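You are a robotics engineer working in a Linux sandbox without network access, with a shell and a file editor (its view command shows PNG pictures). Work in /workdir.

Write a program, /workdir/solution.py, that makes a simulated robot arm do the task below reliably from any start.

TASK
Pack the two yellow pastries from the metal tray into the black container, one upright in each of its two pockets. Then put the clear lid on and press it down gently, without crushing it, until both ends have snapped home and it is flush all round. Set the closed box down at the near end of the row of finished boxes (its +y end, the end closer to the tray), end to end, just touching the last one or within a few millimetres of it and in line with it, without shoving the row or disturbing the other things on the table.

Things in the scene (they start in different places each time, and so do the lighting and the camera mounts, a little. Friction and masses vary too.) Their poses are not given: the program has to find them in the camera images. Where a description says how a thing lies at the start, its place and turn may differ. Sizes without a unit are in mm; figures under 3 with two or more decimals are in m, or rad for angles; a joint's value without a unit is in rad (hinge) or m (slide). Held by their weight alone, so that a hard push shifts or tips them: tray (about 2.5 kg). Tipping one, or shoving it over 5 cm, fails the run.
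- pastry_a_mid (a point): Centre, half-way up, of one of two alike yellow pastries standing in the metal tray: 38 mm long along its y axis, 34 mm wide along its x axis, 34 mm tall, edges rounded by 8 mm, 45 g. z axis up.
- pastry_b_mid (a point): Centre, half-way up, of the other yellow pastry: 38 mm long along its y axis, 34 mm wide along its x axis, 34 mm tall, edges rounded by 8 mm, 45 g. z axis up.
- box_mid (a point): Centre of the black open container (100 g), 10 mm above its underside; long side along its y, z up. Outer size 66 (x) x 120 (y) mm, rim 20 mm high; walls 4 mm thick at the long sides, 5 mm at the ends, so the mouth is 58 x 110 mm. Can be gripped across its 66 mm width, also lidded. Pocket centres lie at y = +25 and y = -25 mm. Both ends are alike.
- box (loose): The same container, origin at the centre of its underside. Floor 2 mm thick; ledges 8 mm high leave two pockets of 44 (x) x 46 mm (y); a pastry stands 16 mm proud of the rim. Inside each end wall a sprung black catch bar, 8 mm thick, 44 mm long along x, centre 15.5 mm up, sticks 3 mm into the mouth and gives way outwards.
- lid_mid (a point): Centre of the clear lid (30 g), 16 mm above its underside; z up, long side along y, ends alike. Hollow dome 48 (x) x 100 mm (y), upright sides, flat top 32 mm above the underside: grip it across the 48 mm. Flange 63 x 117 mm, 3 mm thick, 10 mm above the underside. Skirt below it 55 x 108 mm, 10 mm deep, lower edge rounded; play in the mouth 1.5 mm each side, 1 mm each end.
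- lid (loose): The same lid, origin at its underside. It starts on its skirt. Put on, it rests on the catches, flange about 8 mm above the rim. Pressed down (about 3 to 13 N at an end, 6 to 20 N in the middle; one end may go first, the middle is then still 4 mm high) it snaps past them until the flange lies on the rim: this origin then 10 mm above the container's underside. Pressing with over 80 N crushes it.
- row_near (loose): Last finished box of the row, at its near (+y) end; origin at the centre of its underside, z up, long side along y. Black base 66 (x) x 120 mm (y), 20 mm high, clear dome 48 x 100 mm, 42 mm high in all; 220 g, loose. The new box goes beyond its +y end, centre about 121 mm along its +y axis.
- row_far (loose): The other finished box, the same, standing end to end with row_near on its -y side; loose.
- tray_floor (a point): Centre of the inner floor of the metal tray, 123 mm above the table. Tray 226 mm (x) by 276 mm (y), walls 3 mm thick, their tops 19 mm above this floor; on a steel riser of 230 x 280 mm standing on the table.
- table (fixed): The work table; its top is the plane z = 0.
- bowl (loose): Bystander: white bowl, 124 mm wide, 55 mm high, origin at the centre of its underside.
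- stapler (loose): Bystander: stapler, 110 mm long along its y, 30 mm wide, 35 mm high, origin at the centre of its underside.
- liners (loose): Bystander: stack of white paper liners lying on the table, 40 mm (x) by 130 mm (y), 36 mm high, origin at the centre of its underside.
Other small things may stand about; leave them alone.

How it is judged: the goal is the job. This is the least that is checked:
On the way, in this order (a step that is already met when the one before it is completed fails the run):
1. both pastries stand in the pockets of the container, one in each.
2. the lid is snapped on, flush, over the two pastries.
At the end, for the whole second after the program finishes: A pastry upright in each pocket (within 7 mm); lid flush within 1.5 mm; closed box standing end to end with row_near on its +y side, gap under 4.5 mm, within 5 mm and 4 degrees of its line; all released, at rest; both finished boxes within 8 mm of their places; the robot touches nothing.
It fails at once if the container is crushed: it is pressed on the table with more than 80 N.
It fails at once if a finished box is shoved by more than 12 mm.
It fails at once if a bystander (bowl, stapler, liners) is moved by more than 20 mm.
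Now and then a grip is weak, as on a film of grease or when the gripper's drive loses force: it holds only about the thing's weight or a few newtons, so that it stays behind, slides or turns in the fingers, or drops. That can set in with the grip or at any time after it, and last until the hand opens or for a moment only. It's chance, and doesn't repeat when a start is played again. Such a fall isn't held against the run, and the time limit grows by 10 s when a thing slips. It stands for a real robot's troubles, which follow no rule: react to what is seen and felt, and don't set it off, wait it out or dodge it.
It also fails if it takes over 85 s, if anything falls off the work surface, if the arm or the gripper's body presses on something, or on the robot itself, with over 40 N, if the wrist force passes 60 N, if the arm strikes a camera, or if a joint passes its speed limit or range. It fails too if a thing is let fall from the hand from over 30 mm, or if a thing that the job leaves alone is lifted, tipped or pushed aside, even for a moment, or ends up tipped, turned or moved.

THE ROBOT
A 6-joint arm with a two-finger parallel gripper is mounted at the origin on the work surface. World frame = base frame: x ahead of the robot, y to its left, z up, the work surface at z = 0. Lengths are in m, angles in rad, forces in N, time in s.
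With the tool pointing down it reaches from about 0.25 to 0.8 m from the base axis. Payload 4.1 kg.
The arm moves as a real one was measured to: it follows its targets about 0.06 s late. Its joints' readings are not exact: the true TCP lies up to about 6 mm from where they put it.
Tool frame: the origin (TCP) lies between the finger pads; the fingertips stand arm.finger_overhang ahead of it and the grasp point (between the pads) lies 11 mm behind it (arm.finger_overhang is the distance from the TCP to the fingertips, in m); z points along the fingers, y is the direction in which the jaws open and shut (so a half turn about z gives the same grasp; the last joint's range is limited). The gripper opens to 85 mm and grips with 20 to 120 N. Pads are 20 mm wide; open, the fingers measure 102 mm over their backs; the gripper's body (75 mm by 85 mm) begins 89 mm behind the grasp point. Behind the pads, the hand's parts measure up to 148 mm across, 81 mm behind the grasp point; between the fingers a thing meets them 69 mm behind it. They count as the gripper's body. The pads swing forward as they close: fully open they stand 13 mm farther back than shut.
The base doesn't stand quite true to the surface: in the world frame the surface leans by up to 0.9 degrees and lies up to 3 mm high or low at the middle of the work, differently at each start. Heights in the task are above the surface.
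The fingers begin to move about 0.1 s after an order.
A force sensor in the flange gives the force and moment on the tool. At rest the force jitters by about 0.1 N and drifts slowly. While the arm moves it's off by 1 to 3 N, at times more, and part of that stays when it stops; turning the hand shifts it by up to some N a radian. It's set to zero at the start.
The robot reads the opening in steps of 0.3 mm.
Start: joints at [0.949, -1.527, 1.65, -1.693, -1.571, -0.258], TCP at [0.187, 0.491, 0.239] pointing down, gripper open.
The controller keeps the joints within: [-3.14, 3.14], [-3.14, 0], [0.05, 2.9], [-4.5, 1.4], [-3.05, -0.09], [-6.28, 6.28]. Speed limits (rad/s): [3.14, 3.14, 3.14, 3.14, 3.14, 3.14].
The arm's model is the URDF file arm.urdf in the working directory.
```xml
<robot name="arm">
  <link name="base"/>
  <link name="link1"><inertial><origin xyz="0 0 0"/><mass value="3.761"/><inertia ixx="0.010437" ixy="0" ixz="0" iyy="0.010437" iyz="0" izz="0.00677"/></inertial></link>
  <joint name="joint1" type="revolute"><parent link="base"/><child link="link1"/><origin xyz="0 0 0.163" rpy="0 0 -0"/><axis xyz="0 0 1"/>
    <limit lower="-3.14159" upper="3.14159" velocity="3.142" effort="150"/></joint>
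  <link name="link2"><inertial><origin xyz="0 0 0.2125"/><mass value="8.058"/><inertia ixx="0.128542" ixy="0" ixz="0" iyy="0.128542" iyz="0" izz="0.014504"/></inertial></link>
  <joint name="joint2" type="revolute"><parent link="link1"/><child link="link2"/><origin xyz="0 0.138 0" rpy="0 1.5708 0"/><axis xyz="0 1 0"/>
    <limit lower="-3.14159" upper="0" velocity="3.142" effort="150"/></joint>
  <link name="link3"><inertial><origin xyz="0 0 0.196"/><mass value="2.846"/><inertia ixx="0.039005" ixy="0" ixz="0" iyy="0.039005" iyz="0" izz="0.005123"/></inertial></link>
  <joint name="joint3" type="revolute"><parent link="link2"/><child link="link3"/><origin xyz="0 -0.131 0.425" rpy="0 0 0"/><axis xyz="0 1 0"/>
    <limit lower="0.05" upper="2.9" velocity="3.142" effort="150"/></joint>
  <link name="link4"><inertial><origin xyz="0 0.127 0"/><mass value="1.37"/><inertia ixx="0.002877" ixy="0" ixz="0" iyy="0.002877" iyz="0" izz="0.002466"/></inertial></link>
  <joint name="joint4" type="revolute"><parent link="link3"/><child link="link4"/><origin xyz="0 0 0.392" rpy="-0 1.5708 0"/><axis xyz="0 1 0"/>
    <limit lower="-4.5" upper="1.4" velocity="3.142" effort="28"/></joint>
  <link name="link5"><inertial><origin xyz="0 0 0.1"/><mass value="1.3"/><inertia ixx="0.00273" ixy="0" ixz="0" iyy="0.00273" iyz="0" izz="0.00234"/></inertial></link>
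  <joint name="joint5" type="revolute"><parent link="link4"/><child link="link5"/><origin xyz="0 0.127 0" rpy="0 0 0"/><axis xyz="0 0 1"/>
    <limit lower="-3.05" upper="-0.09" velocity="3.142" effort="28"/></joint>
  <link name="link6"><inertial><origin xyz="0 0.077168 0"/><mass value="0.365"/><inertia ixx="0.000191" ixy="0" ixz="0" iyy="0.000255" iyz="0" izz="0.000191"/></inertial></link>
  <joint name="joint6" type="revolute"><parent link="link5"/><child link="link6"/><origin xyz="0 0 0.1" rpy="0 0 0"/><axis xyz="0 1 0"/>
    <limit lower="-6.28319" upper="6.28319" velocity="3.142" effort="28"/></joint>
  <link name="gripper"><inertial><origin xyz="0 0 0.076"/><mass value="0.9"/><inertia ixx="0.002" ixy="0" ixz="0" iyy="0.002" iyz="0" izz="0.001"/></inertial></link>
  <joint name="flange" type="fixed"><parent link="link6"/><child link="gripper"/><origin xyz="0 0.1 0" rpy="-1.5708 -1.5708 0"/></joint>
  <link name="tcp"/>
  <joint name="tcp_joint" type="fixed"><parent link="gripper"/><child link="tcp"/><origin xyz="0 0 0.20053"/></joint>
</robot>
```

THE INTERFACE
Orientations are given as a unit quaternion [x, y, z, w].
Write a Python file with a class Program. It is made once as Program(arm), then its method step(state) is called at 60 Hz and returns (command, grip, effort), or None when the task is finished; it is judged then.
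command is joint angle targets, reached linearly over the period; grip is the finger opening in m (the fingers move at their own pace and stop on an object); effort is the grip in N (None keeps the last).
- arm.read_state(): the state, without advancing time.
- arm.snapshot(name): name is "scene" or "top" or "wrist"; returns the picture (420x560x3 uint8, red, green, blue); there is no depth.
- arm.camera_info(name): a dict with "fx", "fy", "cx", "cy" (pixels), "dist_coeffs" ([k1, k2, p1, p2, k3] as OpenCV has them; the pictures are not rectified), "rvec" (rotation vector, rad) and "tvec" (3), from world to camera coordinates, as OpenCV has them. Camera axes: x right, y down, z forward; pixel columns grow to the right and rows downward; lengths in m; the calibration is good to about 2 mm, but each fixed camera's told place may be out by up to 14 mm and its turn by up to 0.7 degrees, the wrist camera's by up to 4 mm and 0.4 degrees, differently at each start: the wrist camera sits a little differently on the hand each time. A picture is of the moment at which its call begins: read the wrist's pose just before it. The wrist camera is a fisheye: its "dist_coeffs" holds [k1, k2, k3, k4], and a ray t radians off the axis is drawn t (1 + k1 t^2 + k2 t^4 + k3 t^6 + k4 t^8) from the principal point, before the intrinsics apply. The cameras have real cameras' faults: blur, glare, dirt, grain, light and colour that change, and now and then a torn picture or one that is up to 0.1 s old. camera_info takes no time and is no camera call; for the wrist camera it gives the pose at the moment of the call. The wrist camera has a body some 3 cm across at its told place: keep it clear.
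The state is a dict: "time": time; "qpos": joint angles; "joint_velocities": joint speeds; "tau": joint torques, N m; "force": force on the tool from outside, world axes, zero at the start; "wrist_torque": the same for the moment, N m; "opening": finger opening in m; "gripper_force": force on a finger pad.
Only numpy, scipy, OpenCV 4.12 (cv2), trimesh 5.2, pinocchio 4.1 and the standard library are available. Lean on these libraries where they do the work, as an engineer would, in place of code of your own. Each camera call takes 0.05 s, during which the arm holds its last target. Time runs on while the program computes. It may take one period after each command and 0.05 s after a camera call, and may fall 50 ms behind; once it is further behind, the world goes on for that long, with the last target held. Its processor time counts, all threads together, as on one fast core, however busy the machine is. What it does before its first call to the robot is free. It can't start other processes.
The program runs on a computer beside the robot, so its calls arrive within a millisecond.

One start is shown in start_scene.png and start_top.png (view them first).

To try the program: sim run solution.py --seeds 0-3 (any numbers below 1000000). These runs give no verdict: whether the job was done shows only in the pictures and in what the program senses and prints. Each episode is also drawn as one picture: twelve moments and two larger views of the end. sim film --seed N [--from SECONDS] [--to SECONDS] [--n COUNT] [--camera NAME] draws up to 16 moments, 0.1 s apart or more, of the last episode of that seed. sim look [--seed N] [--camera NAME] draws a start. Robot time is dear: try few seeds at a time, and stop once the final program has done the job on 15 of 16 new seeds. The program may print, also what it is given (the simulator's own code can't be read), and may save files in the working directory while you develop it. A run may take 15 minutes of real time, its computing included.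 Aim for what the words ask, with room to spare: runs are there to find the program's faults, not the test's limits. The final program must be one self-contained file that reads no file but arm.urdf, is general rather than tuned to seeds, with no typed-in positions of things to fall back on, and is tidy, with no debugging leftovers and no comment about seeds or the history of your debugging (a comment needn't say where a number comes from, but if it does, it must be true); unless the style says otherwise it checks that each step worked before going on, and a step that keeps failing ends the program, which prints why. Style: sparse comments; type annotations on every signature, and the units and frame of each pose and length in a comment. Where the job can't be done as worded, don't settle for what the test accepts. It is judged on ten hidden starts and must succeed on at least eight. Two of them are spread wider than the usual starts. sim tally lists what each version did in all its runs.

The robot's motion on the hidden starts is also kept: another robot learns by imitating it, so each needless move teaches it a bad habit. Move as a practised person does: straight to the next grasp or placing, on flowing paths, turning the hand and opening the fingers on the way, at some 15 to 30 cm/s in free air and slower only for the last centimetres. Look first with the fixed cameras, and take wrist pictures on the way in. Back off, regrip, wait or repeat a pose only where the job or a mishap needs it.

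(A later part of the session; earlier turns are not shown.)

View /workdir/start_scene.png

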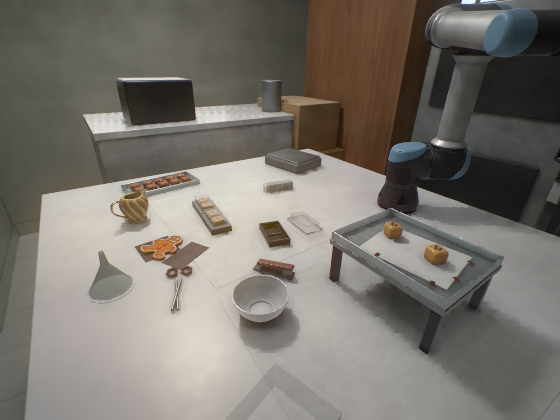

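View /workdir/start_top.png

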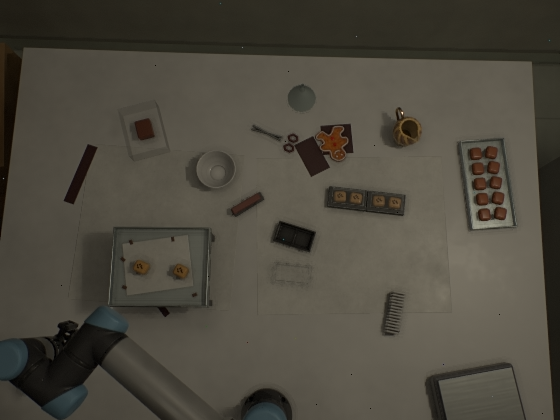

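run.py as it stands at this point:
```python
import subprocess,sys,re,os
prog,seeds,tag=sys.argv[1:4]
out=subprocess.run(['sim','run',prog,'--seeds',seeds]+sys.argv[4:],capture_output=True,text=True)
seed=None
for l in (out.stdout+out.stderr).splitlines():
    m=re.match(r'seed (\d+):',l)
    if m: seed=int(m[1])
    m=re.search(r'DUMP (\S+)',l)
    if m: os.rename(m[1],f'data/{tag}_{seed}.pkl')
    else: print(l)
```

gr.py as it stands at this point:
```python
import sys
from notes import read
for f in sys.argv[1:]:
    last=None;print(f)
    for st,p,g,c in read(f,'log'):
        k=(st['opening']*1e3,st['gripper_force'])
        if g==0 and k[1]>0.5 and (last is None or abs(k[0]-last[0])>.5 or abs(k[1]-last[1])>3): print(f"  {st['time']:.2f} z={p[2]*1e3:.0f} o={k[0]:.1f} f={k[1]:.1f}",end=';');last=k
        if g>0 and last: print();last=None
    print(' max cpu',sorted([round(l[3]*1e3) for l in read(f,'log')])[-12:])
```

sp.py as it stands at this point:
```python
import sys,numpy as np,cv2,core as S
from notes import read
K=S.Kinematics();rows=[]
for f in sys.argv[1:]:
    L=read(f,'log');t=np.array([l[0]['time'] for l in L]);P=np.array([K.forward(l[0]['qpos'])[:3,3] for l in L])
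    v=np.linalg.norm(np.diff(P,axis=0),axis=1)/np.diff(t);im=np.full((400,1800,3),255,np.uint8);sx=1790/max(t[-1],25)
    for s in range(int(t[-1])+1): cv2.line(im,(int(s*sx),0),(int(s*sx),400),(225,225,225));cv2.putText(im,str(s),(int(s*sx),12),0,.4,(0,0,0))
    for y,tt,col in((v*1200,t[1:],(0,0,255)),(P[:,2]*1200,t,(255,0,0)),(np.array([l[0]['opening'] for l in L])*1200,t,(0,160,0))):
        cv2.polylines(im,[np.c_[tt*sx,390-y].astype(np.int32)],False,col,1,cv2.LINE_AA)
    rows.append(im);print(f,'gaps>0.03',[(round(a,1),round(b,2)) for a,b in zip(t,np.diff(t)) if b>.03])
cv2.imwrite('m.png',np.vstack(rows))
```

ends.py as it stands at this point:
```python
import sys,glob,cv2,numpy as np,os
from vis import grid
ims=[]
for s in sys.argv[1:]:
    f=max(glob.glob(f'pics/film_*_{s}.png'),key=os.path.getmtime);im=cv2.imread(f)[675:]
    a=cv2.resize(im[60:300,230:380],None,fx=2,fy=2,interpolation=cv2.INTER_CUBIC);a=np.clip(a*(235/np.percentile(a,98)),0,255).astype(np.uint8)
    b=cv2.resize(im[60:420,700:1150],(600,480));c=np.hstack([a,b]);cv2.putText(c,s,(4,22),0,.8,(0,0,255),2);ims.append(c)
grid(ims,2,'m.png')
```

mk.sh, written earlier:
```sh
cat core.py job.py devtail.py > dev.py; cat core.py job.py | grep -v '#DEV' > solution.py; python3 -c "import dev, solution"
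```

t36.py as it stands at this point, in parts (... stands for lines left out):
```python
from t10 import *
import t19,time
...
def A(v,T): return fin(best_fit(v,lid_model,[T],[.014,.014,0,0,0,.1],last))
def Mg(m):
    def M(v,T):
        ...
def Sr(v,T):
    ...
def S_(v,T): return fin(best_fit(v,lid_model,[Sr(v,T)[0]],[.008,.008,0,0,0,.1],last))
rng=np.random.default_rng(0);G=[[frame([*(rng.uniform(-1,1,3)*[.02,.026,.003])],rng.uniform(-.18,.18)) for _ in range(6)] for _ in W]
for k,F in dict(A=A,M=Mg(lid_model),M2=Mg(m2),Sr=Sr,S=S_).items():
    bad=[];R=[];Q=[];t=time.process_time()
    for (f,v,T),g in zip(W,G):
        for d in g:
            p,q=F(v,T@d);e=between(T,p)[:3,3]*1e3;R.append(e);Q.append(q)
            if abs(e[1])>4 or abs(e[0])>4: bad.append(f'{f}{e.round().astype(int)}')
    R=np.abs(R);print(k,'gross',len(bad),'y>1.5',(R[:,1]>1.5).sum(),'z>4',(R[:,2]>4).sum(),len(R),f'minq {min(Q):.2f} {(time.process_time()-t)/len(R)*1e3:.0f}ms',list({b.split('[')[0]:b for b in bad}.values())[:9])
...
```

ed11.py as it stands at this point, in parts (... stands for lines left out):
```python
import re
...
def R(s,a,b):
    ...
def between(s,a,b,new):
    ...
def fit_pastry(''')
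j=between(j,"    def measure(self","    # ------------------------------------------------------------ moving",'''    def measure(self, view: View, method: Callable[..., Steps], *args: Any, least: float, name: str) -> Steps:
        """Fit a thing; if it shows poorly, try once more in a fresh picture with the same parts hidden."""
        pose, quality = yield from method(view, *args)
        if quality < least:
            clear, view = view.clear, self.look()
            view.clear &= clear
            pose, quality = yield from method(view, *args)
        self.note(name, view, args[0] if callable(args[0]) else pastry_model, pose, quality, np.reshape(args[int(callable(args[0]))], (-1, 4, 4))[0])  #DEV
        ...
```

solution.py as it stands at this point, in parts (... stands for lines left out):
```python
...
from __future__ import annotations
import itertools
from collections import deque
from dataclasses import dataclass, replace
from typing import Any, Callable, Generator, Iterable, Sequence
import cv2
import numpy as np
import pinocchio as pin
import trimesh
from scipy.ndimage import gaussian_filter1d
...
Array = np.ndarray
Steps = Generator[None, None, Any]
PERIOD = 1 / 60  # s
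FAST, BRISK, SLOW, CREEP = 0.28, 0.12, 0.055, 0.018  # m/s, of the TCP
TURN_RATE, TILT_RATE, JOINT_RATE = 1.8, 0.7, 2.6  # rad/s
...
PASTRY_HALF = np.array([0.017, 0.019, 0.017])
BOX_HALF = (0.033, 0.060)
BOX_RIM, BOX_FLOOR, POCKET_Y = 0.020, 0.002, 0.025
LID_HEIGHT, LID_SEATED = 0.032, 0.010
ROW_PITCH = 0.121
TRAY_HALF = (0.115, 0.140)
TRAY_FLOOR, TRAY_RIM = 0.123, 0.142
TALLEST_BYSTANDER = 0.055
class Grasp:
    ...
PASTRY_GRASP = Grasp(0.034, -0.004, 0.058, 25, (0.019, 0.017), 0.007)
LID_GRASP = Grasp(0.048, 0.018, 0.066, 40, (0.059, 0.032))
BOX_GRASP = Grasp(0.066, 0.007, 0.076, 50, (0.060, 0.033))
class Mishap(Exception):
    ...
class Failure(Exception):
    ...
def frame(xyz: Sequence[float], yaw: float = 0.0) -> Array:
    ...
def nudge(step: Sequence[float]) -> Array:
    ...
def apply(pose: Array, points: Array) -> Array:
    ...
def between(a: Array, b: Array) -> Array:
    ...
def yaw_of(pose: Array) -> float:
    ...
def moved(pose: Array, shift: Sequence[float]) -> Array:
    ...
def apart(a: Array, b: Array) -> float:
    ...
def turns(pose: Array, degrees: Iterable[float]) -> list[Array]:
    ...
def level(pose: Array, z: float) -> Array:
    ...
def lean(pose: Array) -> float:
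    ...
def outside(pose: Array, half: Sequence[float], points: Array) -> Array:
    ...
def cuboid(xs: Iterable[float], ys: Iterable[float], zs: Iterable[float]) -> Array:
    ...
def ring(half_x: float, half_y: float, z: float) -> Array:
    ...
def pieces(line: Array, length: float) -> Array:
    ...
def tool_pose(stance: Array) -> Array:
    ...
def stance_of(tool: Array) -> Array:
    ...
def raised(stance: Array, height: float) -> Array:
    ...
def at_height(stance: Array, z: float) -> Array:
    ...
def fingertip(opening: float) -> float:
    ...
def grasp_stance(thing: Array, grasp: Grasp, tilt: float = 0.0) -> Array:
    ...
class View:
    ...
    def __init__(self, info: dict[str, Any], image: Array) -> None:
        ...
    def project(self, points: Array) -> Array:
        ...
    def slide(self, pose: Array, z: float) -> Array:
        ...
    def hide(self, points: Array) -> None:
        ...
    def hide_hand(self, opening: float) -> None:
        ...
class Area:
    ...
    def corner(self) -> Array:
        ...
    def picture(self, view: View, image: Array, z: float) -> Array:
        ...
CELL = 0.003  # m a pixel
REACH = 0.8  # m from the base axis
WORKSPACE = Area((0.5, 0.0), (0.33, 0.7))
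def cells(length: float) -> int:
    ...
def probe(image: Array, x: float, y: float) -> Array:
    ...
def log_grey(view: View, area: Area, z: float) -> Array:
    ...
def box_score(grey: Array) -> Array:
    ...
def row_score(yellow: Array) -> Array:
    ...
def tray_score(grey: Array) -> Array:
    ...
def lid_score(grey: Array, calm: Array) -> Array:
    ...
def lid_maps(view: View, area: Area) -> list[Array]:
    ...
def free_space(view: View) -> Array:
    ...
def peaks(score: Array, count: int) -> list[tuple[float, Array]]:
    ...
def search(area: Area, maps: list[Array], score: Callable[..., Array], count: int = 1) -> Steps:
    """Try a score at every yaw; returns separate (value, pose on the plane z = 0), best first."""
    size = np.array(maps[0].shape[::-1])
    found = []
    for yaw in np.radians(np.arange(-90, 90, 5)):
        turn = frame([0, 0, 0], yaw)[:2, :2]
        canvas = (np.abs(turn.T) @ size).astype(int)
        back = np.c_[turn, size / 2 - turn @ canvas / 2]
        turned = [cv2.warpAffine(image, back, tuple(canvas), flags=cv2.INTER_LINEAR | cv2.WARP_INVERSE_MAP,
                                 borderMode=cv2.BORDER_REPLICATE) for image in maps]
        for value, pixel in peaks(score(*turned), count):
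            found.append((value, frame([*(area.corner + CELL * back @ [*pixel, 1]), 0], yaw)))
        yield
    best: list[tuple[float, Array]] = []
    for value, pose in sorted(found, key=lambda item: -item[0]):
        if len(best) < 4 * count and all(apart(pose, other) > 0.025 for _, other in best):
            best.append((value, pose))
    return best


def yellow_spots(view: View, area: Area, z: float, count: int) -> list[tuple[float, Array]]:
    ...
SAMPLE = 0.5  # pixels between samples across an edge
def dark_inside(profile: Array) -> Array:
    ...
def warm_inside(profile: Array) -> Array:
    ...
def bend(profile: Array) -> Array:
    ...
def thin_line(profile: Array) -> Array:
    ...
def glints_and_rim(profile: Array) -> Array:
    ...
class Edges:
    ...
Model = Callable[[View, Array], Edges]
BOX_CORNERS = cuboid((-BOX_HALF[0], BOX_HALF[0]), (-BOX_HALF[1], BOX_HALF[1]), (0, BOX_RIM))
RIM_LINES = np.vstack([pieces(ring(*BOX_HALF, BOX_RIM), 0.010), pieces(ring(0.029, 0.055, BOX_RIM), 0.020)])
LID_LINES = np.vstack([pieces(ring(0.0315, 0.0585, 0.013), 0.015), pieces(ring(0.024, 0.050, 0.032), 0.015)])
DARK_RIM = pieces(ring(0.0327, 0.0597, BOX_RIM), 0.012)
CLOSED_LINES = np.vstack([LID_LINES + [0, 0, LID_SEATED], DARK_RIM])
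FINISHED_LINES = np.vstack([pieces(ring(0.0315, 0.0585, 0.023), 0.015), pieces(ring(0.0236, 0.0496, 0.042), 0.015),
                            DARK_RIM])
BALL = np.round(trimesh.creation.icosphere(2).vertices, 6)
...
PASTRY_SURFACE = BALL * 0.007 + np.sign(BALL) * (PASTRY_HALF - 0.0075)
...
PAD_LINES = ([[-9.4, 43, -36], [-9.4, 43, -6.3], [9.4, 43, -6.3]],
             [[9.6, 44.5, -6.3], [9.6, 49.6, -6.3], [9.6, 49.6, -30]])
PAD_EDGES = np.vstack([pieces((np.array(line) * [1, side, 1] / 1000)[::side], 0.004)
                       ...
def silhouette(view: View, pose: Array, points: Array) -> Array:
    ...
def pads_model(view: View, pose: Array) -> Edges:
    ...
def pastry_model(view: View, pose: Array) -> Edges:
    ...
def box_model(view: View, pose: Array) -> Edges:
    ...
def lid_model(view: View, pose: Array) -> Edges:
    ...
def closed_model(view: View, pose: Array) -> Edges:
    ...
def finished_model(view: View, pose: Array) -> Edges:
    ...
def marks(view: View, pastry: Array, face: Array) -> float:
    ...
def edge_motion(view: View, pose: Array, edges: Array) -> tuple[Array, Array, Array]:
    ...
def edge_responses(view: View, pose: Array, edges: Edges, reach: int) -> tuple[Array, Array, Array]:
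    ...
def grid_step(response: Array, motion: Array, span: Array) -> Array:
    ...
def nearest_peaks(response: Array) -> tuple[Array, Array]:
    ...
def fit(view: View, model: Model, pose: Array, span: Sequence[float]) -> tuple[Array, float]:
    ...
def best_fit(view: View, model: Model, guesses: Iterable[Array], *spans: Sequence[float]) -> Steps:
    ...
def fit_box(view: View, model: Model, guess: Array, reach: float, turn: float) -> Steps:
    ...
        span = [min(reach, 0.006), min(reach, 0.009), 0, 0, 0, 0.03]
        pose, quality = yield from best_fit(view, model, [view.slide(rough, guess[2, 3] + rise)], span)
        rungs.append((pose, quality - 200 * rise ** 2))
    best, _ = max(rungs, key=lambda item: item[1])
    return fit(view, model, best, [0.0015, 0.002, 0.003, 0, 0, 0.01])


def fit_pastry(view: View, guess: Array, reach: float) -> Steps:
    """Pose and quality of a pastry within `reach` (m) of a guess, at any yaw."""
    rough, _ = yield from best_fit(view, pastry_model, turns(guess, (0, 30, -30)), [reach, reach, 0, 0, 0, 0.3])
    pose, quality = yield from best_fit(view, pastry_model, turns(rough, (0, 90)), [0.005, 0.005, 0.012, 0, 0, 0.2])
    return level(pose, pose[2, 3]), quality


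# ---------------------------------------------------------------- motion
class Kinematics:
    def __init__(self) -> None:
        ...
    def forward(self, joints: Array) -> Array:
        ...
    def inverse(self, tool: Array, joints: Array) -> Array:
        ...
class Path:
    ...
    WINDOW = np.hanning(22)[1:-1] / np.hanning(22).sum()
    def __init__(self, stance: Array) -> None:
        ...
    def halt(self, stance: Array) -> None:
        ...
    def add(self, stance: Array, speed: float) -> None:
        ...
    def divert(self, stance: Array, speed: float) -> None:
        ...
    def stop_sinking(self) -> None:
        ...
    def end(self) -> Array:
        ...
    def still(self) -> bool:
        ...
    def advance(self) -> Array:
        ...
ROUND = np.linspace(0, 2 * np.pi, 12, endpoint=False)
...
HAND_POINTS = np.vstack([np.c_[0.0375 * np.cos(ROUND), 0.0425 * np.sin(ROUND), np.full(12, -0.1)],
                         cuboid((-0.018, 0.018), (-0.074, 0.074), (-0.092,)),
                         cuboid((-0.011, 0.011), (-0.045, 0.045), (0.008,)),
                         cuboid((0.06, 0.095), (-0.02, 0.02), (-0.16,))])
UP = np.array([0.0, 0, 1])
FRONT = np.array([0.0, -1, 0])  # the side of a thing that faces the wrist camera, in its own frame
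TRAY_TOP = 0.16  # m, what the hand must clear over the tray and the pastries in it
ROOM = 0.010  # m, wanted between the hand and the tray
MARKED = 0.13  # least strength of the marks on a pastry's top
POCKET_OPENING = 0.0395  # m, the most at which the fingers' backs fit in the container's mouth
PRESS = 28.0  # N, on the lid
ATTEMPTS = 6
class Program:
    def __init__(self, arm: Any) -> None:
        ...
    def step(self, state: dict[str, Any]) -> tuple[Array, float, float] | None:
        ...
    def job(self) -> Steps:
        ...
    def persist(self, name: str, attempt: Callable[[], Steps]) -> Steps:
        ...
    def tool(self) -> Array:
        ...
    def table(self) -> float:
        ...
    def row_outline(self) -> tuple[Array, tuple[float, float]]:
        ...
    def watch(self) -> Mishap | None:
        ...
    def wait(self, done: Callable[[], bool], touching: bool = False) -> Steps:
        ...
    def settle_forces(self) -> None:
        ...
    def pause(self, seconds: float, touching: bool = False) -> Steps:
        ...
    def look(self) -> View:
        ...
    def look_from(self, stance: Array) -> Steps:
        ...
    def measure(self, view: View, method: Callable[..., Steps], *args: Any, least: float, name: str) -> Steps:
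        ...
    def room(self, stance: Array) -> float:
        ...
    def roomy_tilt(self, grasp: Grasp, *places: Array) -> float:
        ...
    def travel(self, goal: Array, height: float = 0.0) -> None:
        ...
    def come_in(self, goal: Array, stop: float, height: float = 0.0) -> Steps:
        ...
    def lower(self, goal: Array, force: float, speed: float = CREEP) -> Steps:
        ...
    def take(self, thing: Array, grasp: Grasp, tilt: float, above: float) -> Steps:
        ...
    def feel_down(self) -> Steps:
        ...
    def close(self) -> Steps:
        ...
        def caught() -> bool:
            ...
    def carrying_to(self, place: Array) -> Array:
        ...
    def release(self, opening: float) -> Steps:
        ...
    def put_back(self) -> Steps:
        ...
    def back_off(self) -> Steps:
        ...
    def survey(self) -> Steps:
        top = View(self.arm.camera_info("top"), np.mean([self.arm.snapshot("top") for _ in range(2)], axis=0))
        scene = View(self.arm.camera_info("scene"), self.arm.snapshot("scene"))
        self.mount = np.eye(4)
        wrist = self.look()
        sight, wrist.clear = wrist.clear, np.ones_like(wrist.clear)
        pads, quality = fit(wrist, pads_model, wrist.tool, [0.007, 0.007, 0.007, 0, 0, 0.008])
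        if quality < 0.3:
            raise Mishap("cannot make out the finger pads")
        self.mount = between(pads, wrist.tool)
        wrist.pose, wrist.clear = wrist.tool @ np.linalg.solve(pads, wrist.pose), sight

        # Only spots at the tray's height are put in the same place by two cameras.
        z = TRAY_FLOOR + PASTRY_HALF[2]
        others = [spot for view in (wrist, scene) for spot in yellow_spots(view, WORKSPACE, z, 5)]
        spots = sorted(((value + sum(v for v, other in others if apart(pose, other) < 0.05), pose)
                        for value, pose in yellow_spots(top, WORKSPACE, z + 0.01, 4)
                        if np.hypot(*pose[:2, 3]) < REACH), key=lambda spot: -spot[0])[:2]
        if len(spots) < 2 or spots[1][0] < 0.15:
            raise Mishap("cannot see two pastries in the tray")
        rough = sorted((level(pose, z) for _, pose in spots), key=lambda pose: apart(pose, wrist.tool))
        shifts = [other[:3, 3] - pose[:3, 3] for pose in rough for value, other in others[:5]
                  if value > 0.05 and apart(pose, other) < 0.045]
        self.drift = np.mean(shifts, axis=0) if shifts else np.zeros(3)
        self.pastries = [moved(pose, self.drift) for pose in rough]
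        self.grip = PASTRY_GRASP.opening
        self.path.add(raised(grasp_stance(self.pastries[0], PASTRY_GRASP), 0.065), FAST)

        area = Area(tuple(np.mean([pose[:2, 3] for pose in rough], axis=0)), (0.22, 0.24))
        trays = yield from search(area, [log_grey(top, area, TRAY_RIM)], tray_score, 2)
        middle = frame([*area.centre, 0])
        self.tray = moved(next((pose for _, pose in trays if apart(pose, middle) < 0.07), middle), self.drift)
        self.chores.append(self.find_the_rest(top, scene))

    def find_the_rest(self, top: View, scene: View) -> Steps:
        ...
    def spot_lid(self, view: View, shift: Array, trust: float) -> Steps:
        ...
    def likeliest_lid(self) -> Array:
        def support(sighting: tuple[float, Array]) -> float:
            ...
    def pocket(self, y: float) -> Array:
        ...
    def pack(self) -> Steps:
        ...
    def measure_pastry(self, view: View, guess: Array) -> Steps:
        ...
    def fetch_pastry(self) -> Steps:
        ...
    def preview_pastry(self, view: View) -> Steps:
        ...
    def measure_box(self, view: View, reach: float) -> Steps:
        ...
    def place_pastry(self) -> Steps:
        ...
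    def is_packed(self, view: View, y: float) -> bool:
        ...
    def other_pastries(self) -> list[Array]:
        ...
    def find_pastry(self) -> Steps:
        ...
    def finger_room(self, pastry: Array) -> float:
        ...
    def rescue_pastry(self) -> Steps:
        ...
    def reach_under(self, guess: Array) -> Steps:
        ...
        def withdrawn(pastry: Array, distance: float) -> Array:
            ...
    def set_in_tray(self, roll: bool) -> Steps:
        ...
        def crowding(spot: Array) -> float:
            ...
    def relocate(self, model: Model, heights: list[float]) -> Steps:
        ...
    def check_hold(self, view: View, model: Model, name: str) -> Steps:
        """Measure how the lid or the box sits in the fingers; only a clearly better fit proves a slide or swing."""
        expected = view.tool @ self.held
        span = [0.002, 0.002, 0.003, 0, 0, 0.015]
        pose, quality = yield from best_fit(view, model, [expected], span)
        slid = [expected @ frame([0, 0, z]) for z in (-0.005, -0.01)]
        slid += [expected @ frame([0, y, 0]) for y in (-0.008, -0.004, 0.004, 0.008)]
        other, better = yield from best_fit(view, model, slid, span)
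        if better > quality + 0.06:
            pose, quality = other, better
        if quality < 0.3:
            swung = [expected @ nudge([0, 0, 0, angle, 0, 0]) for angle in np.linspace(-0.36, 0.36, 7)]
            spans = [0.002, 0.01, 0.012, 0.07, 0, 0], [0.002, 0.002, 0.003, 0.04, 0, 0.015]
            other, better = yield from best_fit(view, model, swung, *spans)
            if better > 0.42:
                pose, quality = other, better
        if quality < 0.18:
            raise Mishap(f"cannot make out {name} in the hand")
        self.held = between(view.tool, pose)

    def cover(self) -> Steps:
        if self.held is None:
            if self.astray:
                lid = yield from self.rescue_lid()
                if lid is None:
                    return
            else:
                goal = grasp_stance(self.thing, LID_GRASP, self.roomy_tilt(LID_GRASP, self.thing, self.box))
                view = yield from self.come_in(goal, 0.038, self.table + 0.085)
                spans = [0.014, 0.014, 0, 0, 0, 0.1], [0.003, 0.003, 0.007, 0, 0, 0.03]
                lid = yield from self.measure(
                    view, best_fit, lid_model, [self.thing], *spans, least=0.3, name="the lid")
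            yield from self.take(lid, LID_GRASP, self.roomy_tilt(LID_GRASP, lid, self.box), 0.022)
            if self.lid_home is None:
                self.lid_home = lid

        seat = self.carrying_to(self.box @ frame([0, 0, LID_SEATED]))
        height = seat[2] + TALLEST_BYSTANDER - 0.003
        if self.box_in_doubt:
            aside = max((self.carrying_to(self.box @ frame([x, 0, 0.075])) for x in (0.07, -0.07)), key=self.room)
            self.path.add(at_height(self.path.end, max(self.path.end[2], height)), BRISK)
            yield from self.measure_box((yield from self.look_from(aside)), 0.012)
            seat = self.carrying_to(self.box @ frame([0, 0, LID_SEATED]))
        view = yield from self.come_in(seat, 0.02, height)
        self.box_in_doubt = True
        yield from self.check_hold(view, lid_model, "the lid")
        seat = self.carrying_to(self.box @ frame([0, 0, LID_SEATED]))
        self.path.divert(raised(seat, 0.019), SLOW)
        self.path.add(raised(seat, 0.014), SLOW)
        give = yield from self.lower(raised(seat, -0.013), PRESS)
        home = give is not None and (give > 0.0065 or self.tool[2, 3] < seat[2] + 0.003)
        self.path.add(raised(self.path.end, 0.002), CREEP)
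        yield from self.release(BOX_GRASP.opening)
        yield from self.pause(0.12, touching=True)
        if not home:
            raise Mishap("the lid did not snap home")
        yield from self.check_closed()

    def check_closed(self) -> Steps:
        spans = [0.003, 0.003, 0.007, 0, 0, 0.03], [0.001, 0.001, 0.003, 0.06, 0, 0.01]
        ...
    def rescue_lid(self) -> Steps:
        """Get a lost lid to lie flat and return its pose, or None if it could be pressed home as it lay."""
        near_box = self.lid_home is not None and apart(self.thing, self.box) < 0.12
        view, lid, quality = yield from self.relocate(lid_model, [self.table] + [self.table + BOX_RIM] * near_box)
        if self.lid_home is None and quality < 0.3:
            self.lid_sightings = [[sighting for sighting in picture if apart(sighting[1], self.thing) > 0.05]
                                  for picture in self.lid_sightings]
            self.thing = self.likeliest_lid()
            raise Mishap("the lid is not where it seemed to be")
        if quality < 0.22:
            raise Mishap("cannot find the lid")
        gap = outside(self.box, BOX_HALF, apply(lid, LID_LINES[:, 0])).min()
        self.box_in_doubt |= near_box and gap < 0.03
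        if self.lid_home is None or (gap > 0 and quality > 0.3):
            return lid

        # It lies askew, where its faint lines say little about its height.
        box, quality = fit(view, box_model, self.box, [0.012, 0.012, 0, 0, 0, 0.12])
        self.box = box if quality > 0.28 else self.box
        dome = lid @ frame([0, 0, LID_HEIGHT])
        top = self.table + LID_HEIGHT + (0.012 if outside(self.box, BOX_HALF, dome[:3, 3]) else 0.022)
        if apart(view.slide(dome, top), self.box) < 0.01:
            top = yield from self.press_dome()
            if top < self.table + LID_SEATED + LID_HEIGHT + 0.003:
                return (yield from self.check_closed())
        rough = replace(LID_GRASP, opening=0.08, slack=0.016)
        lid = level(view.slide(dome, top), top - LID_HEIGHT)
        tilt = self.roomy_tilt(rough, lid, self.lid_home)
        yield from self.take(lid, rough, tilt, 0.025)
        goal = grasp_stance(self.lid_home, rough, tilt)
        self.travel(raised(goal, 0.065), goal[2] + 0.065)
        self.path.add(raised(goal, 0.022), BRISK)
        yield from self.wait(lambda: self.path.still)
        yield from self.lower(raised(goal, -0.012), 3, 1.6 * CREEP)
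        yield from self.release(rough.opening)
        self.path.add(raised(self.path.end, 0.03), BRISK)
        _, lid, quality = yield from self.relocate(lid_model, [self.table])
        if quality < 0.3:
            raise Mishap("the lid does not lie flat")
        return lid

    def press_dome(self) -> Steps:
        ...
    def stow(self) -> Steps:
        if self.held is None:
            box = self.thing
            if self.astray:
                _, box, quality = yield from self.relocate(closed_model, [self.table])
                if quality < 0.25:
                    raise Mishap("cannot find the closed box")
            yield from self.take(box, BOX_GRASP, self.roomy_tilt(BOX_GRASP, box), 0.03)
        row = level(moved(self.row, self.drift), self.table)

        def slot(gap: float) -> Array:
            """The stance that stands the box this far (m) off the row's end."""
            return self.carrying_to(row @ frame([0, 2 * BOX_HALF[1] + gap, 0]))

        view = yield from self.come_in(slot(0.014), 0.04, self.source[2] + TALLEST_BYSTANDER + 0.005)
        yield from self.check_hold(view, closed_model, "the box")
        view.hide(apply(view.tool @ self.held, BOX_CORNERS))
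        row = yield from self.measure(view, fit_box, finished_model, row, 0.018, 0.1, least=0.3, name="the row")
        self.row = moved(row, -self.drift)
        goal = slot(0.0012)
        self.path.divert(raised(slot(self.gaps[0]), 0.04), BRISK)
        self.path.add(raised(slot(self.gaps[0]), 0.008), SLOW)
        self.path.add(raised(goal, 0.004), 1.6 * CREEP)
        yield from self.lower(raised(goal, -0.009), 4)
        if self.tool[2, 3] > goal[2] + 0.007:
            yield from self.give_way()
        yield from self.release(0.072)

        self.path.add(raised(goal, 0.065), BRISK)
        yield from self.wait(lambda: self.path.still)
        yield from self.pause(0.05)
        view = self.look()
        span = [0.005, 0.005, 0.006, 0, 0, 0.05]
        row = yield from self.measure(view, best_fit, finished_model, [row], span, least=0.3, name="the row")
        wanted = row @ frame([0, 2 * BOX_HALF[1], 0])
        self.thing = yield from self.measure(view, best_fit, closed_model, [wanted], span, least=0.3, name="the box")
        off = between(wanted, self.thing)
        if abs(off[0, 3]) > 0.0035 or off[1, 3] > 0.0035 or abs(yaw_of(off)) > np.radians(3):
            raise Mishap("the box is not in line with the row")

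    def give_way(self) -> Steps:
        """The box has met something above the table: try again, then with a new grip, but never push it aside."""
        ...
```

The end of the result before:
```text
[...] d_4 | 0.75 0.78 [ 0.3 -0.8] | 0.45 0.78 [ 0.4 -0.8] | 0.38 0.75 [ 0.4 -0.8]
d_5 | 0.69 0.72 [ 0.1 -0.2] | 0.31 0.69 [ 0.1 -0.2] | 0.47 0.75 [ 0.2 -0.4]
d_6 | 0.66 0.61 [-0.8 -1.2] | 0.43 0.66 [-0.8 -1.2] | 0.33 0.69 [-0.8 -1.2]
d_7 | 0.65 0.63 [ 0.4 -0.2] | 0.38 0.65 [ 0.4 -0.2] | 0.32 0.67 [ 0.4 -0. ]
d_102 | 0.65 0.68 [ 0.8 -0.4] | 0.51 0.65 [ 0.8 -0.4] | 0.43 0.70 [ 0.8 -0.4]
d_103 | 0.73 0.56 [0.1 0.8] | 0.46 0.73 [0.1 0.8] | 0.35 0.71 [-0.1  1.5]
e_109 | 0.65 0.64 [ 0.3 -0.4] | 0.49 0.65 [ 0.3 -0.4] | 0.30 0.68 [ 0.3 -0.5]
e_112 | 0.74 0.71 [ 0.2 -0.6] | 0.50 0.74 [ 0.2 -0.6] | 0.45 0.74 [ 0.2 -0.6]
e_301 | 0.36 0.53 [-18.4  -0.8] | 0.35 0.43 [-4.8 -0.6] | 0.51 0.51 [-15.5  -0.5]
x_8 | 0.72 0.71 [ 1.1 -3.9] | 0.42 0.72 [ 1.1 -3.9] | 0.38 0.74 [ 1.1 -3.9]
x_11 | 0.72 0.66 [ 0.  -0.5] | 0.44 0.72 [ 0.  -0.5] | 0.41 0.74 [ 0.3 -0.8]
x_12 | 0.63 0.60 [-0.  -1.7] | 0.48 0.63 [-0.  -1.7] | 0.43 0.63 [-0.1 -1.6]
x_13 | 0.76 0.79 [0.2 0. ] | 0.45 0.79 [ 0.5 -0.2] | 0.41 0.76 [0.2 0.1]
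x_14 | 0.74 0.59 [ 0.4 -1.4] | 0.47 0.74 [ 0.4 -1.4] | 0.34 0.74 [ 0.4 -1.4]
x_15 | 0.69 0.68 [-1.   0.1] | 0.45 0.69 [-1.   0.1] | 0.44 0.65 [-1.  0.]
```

```bash
cd /workdir && sed -n '1,/^def S_/p' t36.py > t37.py && cat >> t37.py <<'EOF'
def AS(v,T): return max(A(v,T),S_(v,T),key=lambda a:a[1])
def AS1(v,T): return fin(best_fit(v,lid_model,[T,Sr(v,T)[0]],[.011,.011,0,0,0,.1],last))
def AS2(v,T):
    p,_=fin(best_fit(v,m2,[T,Sr(v,T)[0]],[.011,.011,0,0,0,.1]));return fit(v,lid_model,p,last)
for amp in(.3,1):
  rng=np.random.default_rng(0);G=[[frame([*(rng.uniform(-1,1,3)*[.02*amp,.026*amp,.003])],rng.uniform(-.18,.18)*amp) for _ in range(6)] for _ in W]
  for k,F in dict(A=A,S=S_,AS=AS,AS1=AS1,AS2=AS2).items():
    bad=[];R=[];Q=[];t=time.process_time()
    for (f,v,T),g in zip(W,G):
        for d in g:
            p,q=F(v,T@d);e=between(T,p)[:3,3]*1e3;R.append(e);Q.append(q)
            if abs(e[1])>4 or abs(e[0])>4: bad.append(f'{f}{e.round().astype(int)}')
    R=np.abs(R);print(amp,k,'gross',len(bad),'y>1.5',(R[:,1]>1.5).sum(),'z>4',(R[:,2]>4).sum(),len(R),f'minq {min(Q):.2f} {(time.process_time()-t)/len(R)*1e3:.0f}ms',list({b.split('[')[0]:b for b in bad}.values())[:6])
EOF
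python3 t37.py
```

```text
[  0.2 -15.2   0.1] 0.5878406004472212 [ 10.6 -24.4   0.9]
0.3 A gross 0 y>1.5 8 z>4 2 132 minq 0.34 27ms []
0.3 S gross 11 y>1.5 15 z>4 5 132 minq 0.27 78ms ['d_6[  0 -10  -2]', 'd_103[-4  0  0]', 'e_112[-8  0 -1]', 'x_11[ 0  4 -1]', 'x_13[ 0 -6 -1]']
0.3 AS gross 0 y>1.5 10 z>4 1 132 minq 0.34 95ms []
0.3 AS1 gross 2 y>1.5 10 z>4 7 132 minq 0.29 85ms ['d_6[  0 -10  -2]', 'x_13[ 0  4 -3]']
0.3 AS2 gross 2 y>1.5 11 z>4 5 132 minq 0.34 94ms ['x_11[0 4 0]', 'x_13[ 0  4 -3]']
1 A gross 51 y>1.5 59 z>4 14 132 minq 0.17 27ms ['d_0[-4 -8  3]', 'd_1[ 0  8 -4]', 'd_2[-1 -9  2]', 'd_3[-1 11  1]', 'd_4[ 2 -8  4]', 'd_6[ -1 -13   1]']
1 S gross 10 y>1.5 16 z>4 3 132 minq 0.22 73ms ['d_6[  0 -10  -2]', 'd_7[ 1  4 -1]', 'e_112[-5 -1  3]', 'x_13[ 0 -8 -2]']
1 AS gross 14 y>1.5 19 z>4 4 132 minq 0.30 84ms ['d_4[  0 -13   0]', 'd_6[  0 -15  -2]', 'd_7[  0 -12   0]', 'd_102[ 0 -5  0]', 'x_9[ 0 14 -2]', 'x_10[-5  0  0]']
1 AS1 gross 7 y>1.5 15 z>4 8 132 minq 0.29 72ms ['d_1[-2 12 -9]', 'd_4[  0 -13   0]', 'd_5[-4  0  1]', 'd_7[-8  0  0]', 'x_8[ 0  5 -2]', 'x_10[-5  0  0]']
1 AS2 gross 6 y>1.5 11 z>4 4 132 minq 0.29 83ms ['d_4[  0 -13   0]', 'd_5[-4  0  1]', 'd_7[-5  1 -3]', 'x_10[-5  0  0]', 'x_13[ 0  4 -3]']
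```

```bash
cd /workdir && cat > ed12.py <<'EOF'
c=open('core.py').read(); j=open('job.py').read()
def R(s,a,b):
    assert s.count(a)==1,(s.count(a),a)
    return s.replace(a,b)
def between(s,a,b,new):
    i=s.index(a);k=s.index(b,i);return s[:i]+new+s[k:]
c=R(c,"    for yaw in np.radians(np.arange(-90, 90, 5)):\n","    for k, yaw in enumerate(np.radians(np.arange(-90, 90, 5))):\n")
c=R(c,'''yaw)))
        yield
    best''','''yaw)))
        if k % max(70000 // maps[0].size, 1) == 0:
            yield
    best''')
c=R(c,'''def fit_pastry(''','''def fit_lid(view: View, guess: Array) -> Steps:
    """Pose and quality of the lid: close to a guess, or where a fresh search round that finds it."""
    area = Area(tuple(guess[:2, 3]), (0.11, 0.11))
    found = yield from search(area, lid_maps(view, area), lid_score)
    fits = []
    for start, reach in ((guess, 0.014), (level(found[0][1], guess[2, 3]), 0.008)):
        spans = [reach, reach, 0, 0, 0, 0.1], [0.003, 0.003, 0.007, 0, 0, 0.03]
        fits.append((yield from best_fit(view, lid_model, [start], *spans)))
    return max((item for item in fits if item is fits[0] or apart(item[0], guess) < 0.045), key=lambda item: item[1])


def fit_pastry(''')
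c=between(c,"    fits = []\n    for start, reach","\n\ndef fit_pastry",'''    starts = [(guess, 0.014)]
    starts += [(level(pose, guess[2, 3]), 0.008) for _, pose in found[:1] if apart(pose, guess) < 0.045]
    fits = []
    for start, reach in starts:
        spans = [reach, reach, 0, 0, 0, 0.1], [0.003, 0.003, 0.007, 0, 0, 0.03]
        fits.append((yield from best_fit(view, lid_model, [start], *spans)))
    return max(fits, key=lambda item: item[1])
''')
j=between(j,"                spans = [0.014, 0.014, 0, 0, 0, 0.1], [0.003, 0.003, 0.007","            yield from self.take(lid, LID_GRASP",'''                lid = yield from self.measure(view, fit_lid, self.thing, least=0.3, name="the lid")
''')
j=R(j,"args[0] if callable(args[0]) else pastry_model","args[0] if callable(args[0]) else lid_model if method is fit_lid else pastry_model")
j=R(j,'''        if quality < 0.3:
            swung''','''        if model is lid_model and quality < 0.56:
            slid = [expected @ frame([0, side * y, 0]) for y in (0.012, 0.016, 0.02) for side in (1, -1)]
            other, better = yield from best_fit(view, model, slid, span)
            if better > quality + 0.06:
                self.note("slid", view, model, other, better, expected)  #DEV
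                pose, quality = other, better
        if quality < 0.3:
            swung''')
j=R(j,"self.come_in(seat, 0.02, height)","self.come_in(seat, 0.027, height)")
j=R(j,"self.path.divert(raised(seat, 0.019), SLOW)","self.path.divert(raised(seat, 0.027), 1.5 * SLOW)")
j=R(j,'''        home = give is not None and (give > 0.0065 or self.tool[2, 3] < seat[2] + 0.003)
''','''        proud = self.tool[2, 3] - seat[2]
''')
j=R(j,'''        if not home:
            raise Mishap("the lid did not snap home")
        yield from self.check_closed()
''','''        if give is None or give < 0.006 or proud > 0.003:
            raise Mishap("the lid did not snap home")
        yield from self.check_closed()
        print(f"Lid home: it gave {give * 1000:.1f} mm and stopped {proud * 1000:+.1f} mm from its seat.")
''')
j=R(j,'''            raise Mishap("the box is not in line with the row")
''','''            raise Mishap("the box is not in line with the row")
        print(f"Box placed: gap {off[1, 3] * 1000:.1f} mm, {off[0, 3] * 1000:+.1f} mm and "
              f"{np.degrees(yaw_of(off)):+.1f} degrees off the row's line.")
''')
j=R(j,'''                return (yield from self.check_closed())
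''','''                yield from self.check_closed()
                print(f"Lid home: its top is {(top - self.table) * 1000:.1f} mm above the table.")
                return None
''')
open('core.py','w').write(c);open('job.py','w').write(j)
EOF
python3 ed12.py && sh mk.sh && awk 'length>120' solution.py; python3 run.py dev.py 301 e | grep -v -e spots -e rows -e boxes -e other -e take -e held -e packed; python3 gr.py e_301 | tail -1; python3 sp.py e_301
```

View /workdir/m.png

```text
seed 301: ran (26.4 s)
  peaks (forces smoothed over 0.04 s; joint_speed as a share of its limit): {'wrist_N': 36.45, 'joint_speed': 0.5}
  printed:
    0.00 pads [186.1 488.8 237.9] 69.0 q=0.66 [-2.  -0.   1.3] [ 0.  -0.   0.2]
    2.32 the pastry [492.1 441.7 134.8] 13.2 q=0.57 [ 8.6 -4.3 -5.2] [ 0.   0.  13.2]
    2.50 lid? False [(3, [375, 576]), (2, [355, -260]), (1, [340, -305]), (1, [614, 243])]
    3.12 lid? False [(10, [361, -242]), (2, [244, -357]), (1, [181, 362]), (1, [247, -329])]
    3.23 grip 32.5 25.9
    5.47 the container [501.9  80.5  -5.5] 10.8 q=0.64 [-4.6 -3.8 -2.9] [ 0.  -0.  -0.2]
    6.07 lid? True []
    6.52 lower 0.0 8.9
    7.32 the container [501.7  80.6  -6.2] 10.8 q=0.52 [-0.1  0.2 -0.8] [ 0. -0. -0.]
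    9.10 the pastry [571.9 353.9 131.1] -15.1 q=0.64 [ 0.8  0.6 -3.8] [ 0.  -0.  -0.3]
    9.70 lid? True []
    9.98 grip 32.5 25.7
    11.85 the container [501.9  80.2  -6. ] 10.7 q=0.70 [ 0.1 -0.5 -0.2] [ 0.  -0.  -0.1]
    12.97 lower 0.0 7.1
    13.78 the container [501.8  80.1  -5.6] 10.7 q=0.58 [-0.1 -0.   0.5] [0. 0. 0.]
    15.73 the lid [ 355.8 -268.1   -5. ] -27.1 q=0.58 [ 10.6 -24.4   0.8] [0.  0.  7.9]
    16.68 grip 45.7 39.8
    18.77 hold [502.5  79.7  48.3] 10.7 q=0.53 [ 0.6 -0.7 -1.8] [ 0.   0.  -0.1]
    18.87 slid [502.   79.5  46.6] 10.8 q=0.64 [ 0.1 -0.8 -3.5] [0.  0.  0.1]
    20.18 lower 7.3 12.6
    20.53 the lid [502.4  80.5  -4.7] 10.8 q=0.56 [0.6 0.2 0.1] [-0.1 -0.   0. ]
    Lid home: it gave 7.3 mm and stopped -0.4 mm from its seat.
    21.27 grip 62.9 50.9
    22.58 hold [432.6 -69.4  49.9] 15.1 q=0.59 [-0.2 -0.1 -3.4] [-0.   0.   0.1]
    22.78 the row [ 469.8 -198.2   -4.6] 13.0 q=0.57 [ 2.2 -0.1  1.2] [ 0. -0. -2.]
    24.02 lower 0.2 9.7
    25.08 the row [ 469.7 -198.2   -4.2] 13.1 q=0.61 [-0.1 -0.   0.4] [0.  0.  0.1]
    25.10 the box [443.  -80.2  -3.4] 13.0 q=0.57 [0.7 1.  0.9] [ 0.  -0.  -0.1]
    Box placed: gap 1.0 mm, +0.7 mm and -0.1 degrees off the row's line.
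seed 301 drawn, picture: /workdir/pics/film_95_301.png
1 run
 max cpu [16, 17, 17, 17, 17, 18, 21, 23, 26, 27, 32, 72]
e_301 gaps>0.03 [(np.float64(0.0), np.float64(0.22)), (np.float64(2.2), np.float64(0.07)), (np.float64(5.3), np.float64(0.07)), (np.float64(7.2), np.float64(0.07)), (np.float64(9.0), np.float64(0.07)), (np.float64(11.7), np.float64(0.07)), (np.float64(13.6), np.float64(0.07)), (np.float64(15.6), np.float64(0.07)), (np.float64(18.7), np.float64(0.07)), (np.float64(20.4), np.float64(0.07)), (np.float64(22.5), np.float64(0.07)), (np.float64(25.0), np.float64(0.07))]
```

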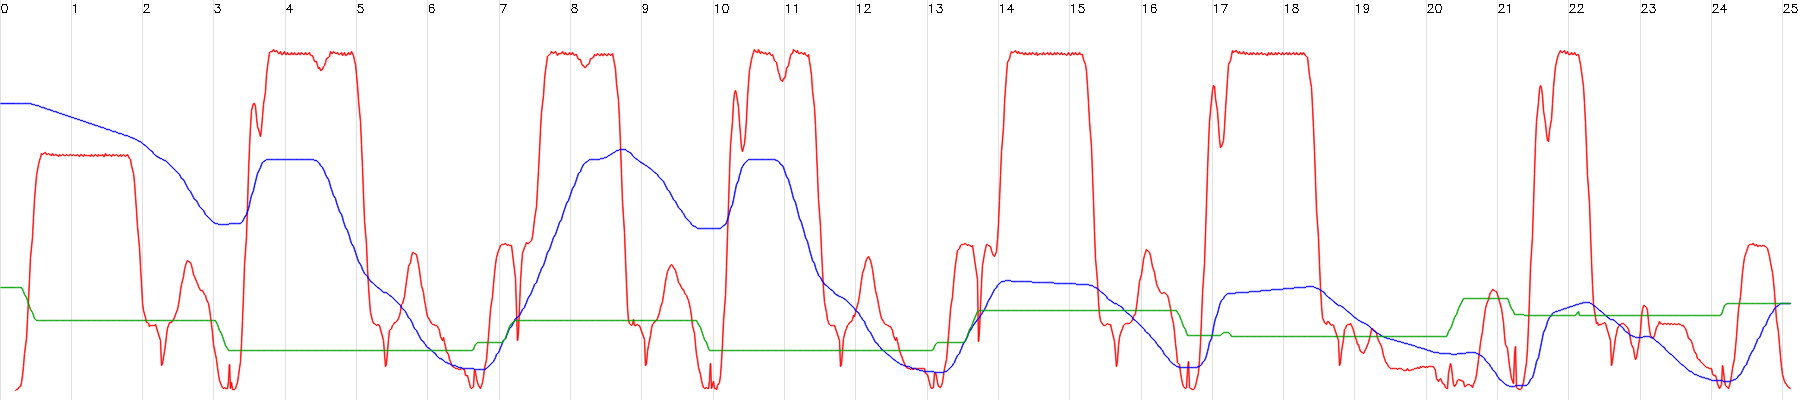

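```bash
cd /workdir && md5sum solution.py; sim run solution.py --seeds 400-405 | grep -v -e drawn -e printed; python3 ends.py 400 401 402 403 404 405
```

View /workdir/m.png

```text
3a7f68b20a97b26704b723491848263a  solution.py
seed 400: ran (25.75 s)
  peaks (forces smoothed over 0.04 s; joint_speed as a share of its limit): {'wrist_N': 34.5, 'joint_speed': 0.5}
    Lid home: it gave 7.2 mm and stopped -1.0 mm from its seat.
    Box placed: gap 1.6 mm, +0.1 mm and -0.1 degrees off the row's line.
seed 401: ran (29.25 s)
  peaks (forces smoothed over 0.04 s; joint_speed as a share of its limit): {'wrist_N': 33.49, 'joint_speed': 0.57}
    Lid home: it gave 8.3 mm and stopped -2.5 mm from its seat.
    Box placed: gap 1.4 mm, +0.2 mm and +0.1 degrees off the row's line.
seed 402: ran (26.57 s)
  peaks (forces smoothed over 0.04 s; joint_speed as a share of its limit): {'wrist_N': 37.78, 'joint_speed': 0.52}
    Lid home: it gave 7.6 mm and stopped -2.0 mm from its seat.
    Box placed: gap 0.6 mm, -0.2 mm and -0.0 degrees off the row's line.
seed 403: ran (26.1 s)
  peaks (forces smoothed over 0.04 s; joint_speed as a share of its limit): {'wrist_N': 34.03, 'joint_speed': 0.51}
    Lid home: it gave 7.7 mm and stopped -0.1 mm from its seat.
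    Box placed: gap 0.7 mm, +0.1 mm and +0.0 degrees off the row's line.
seed 404: ran (27.37 s)
  peaks (forces smoothed over 0.04 s; joint_speed as a share of its limit): {'wrist_N': 38.68, 'joint_speed': 0.45}
    Lid home: it gave 7.9 mm and stopped -2.2 mm from its seat.
    Box placed: gap 0.7 mm, -0.4 mm and +0.1 degrees off the row's line.
seed 405: ran (28.07 s)
  peaks (forces smoothed over 0.04 s; joint_speed as a share of its limit): {'wrist_N': 35.16, 'joint_speed': 0.45}
    Lid home: it gave 8.0 mm and stopped -1.0 mm from its seat.
    Box placed: gap 1.5 mm, -0.2 mm and +0.1 degrees off the row's line.
6 run
```

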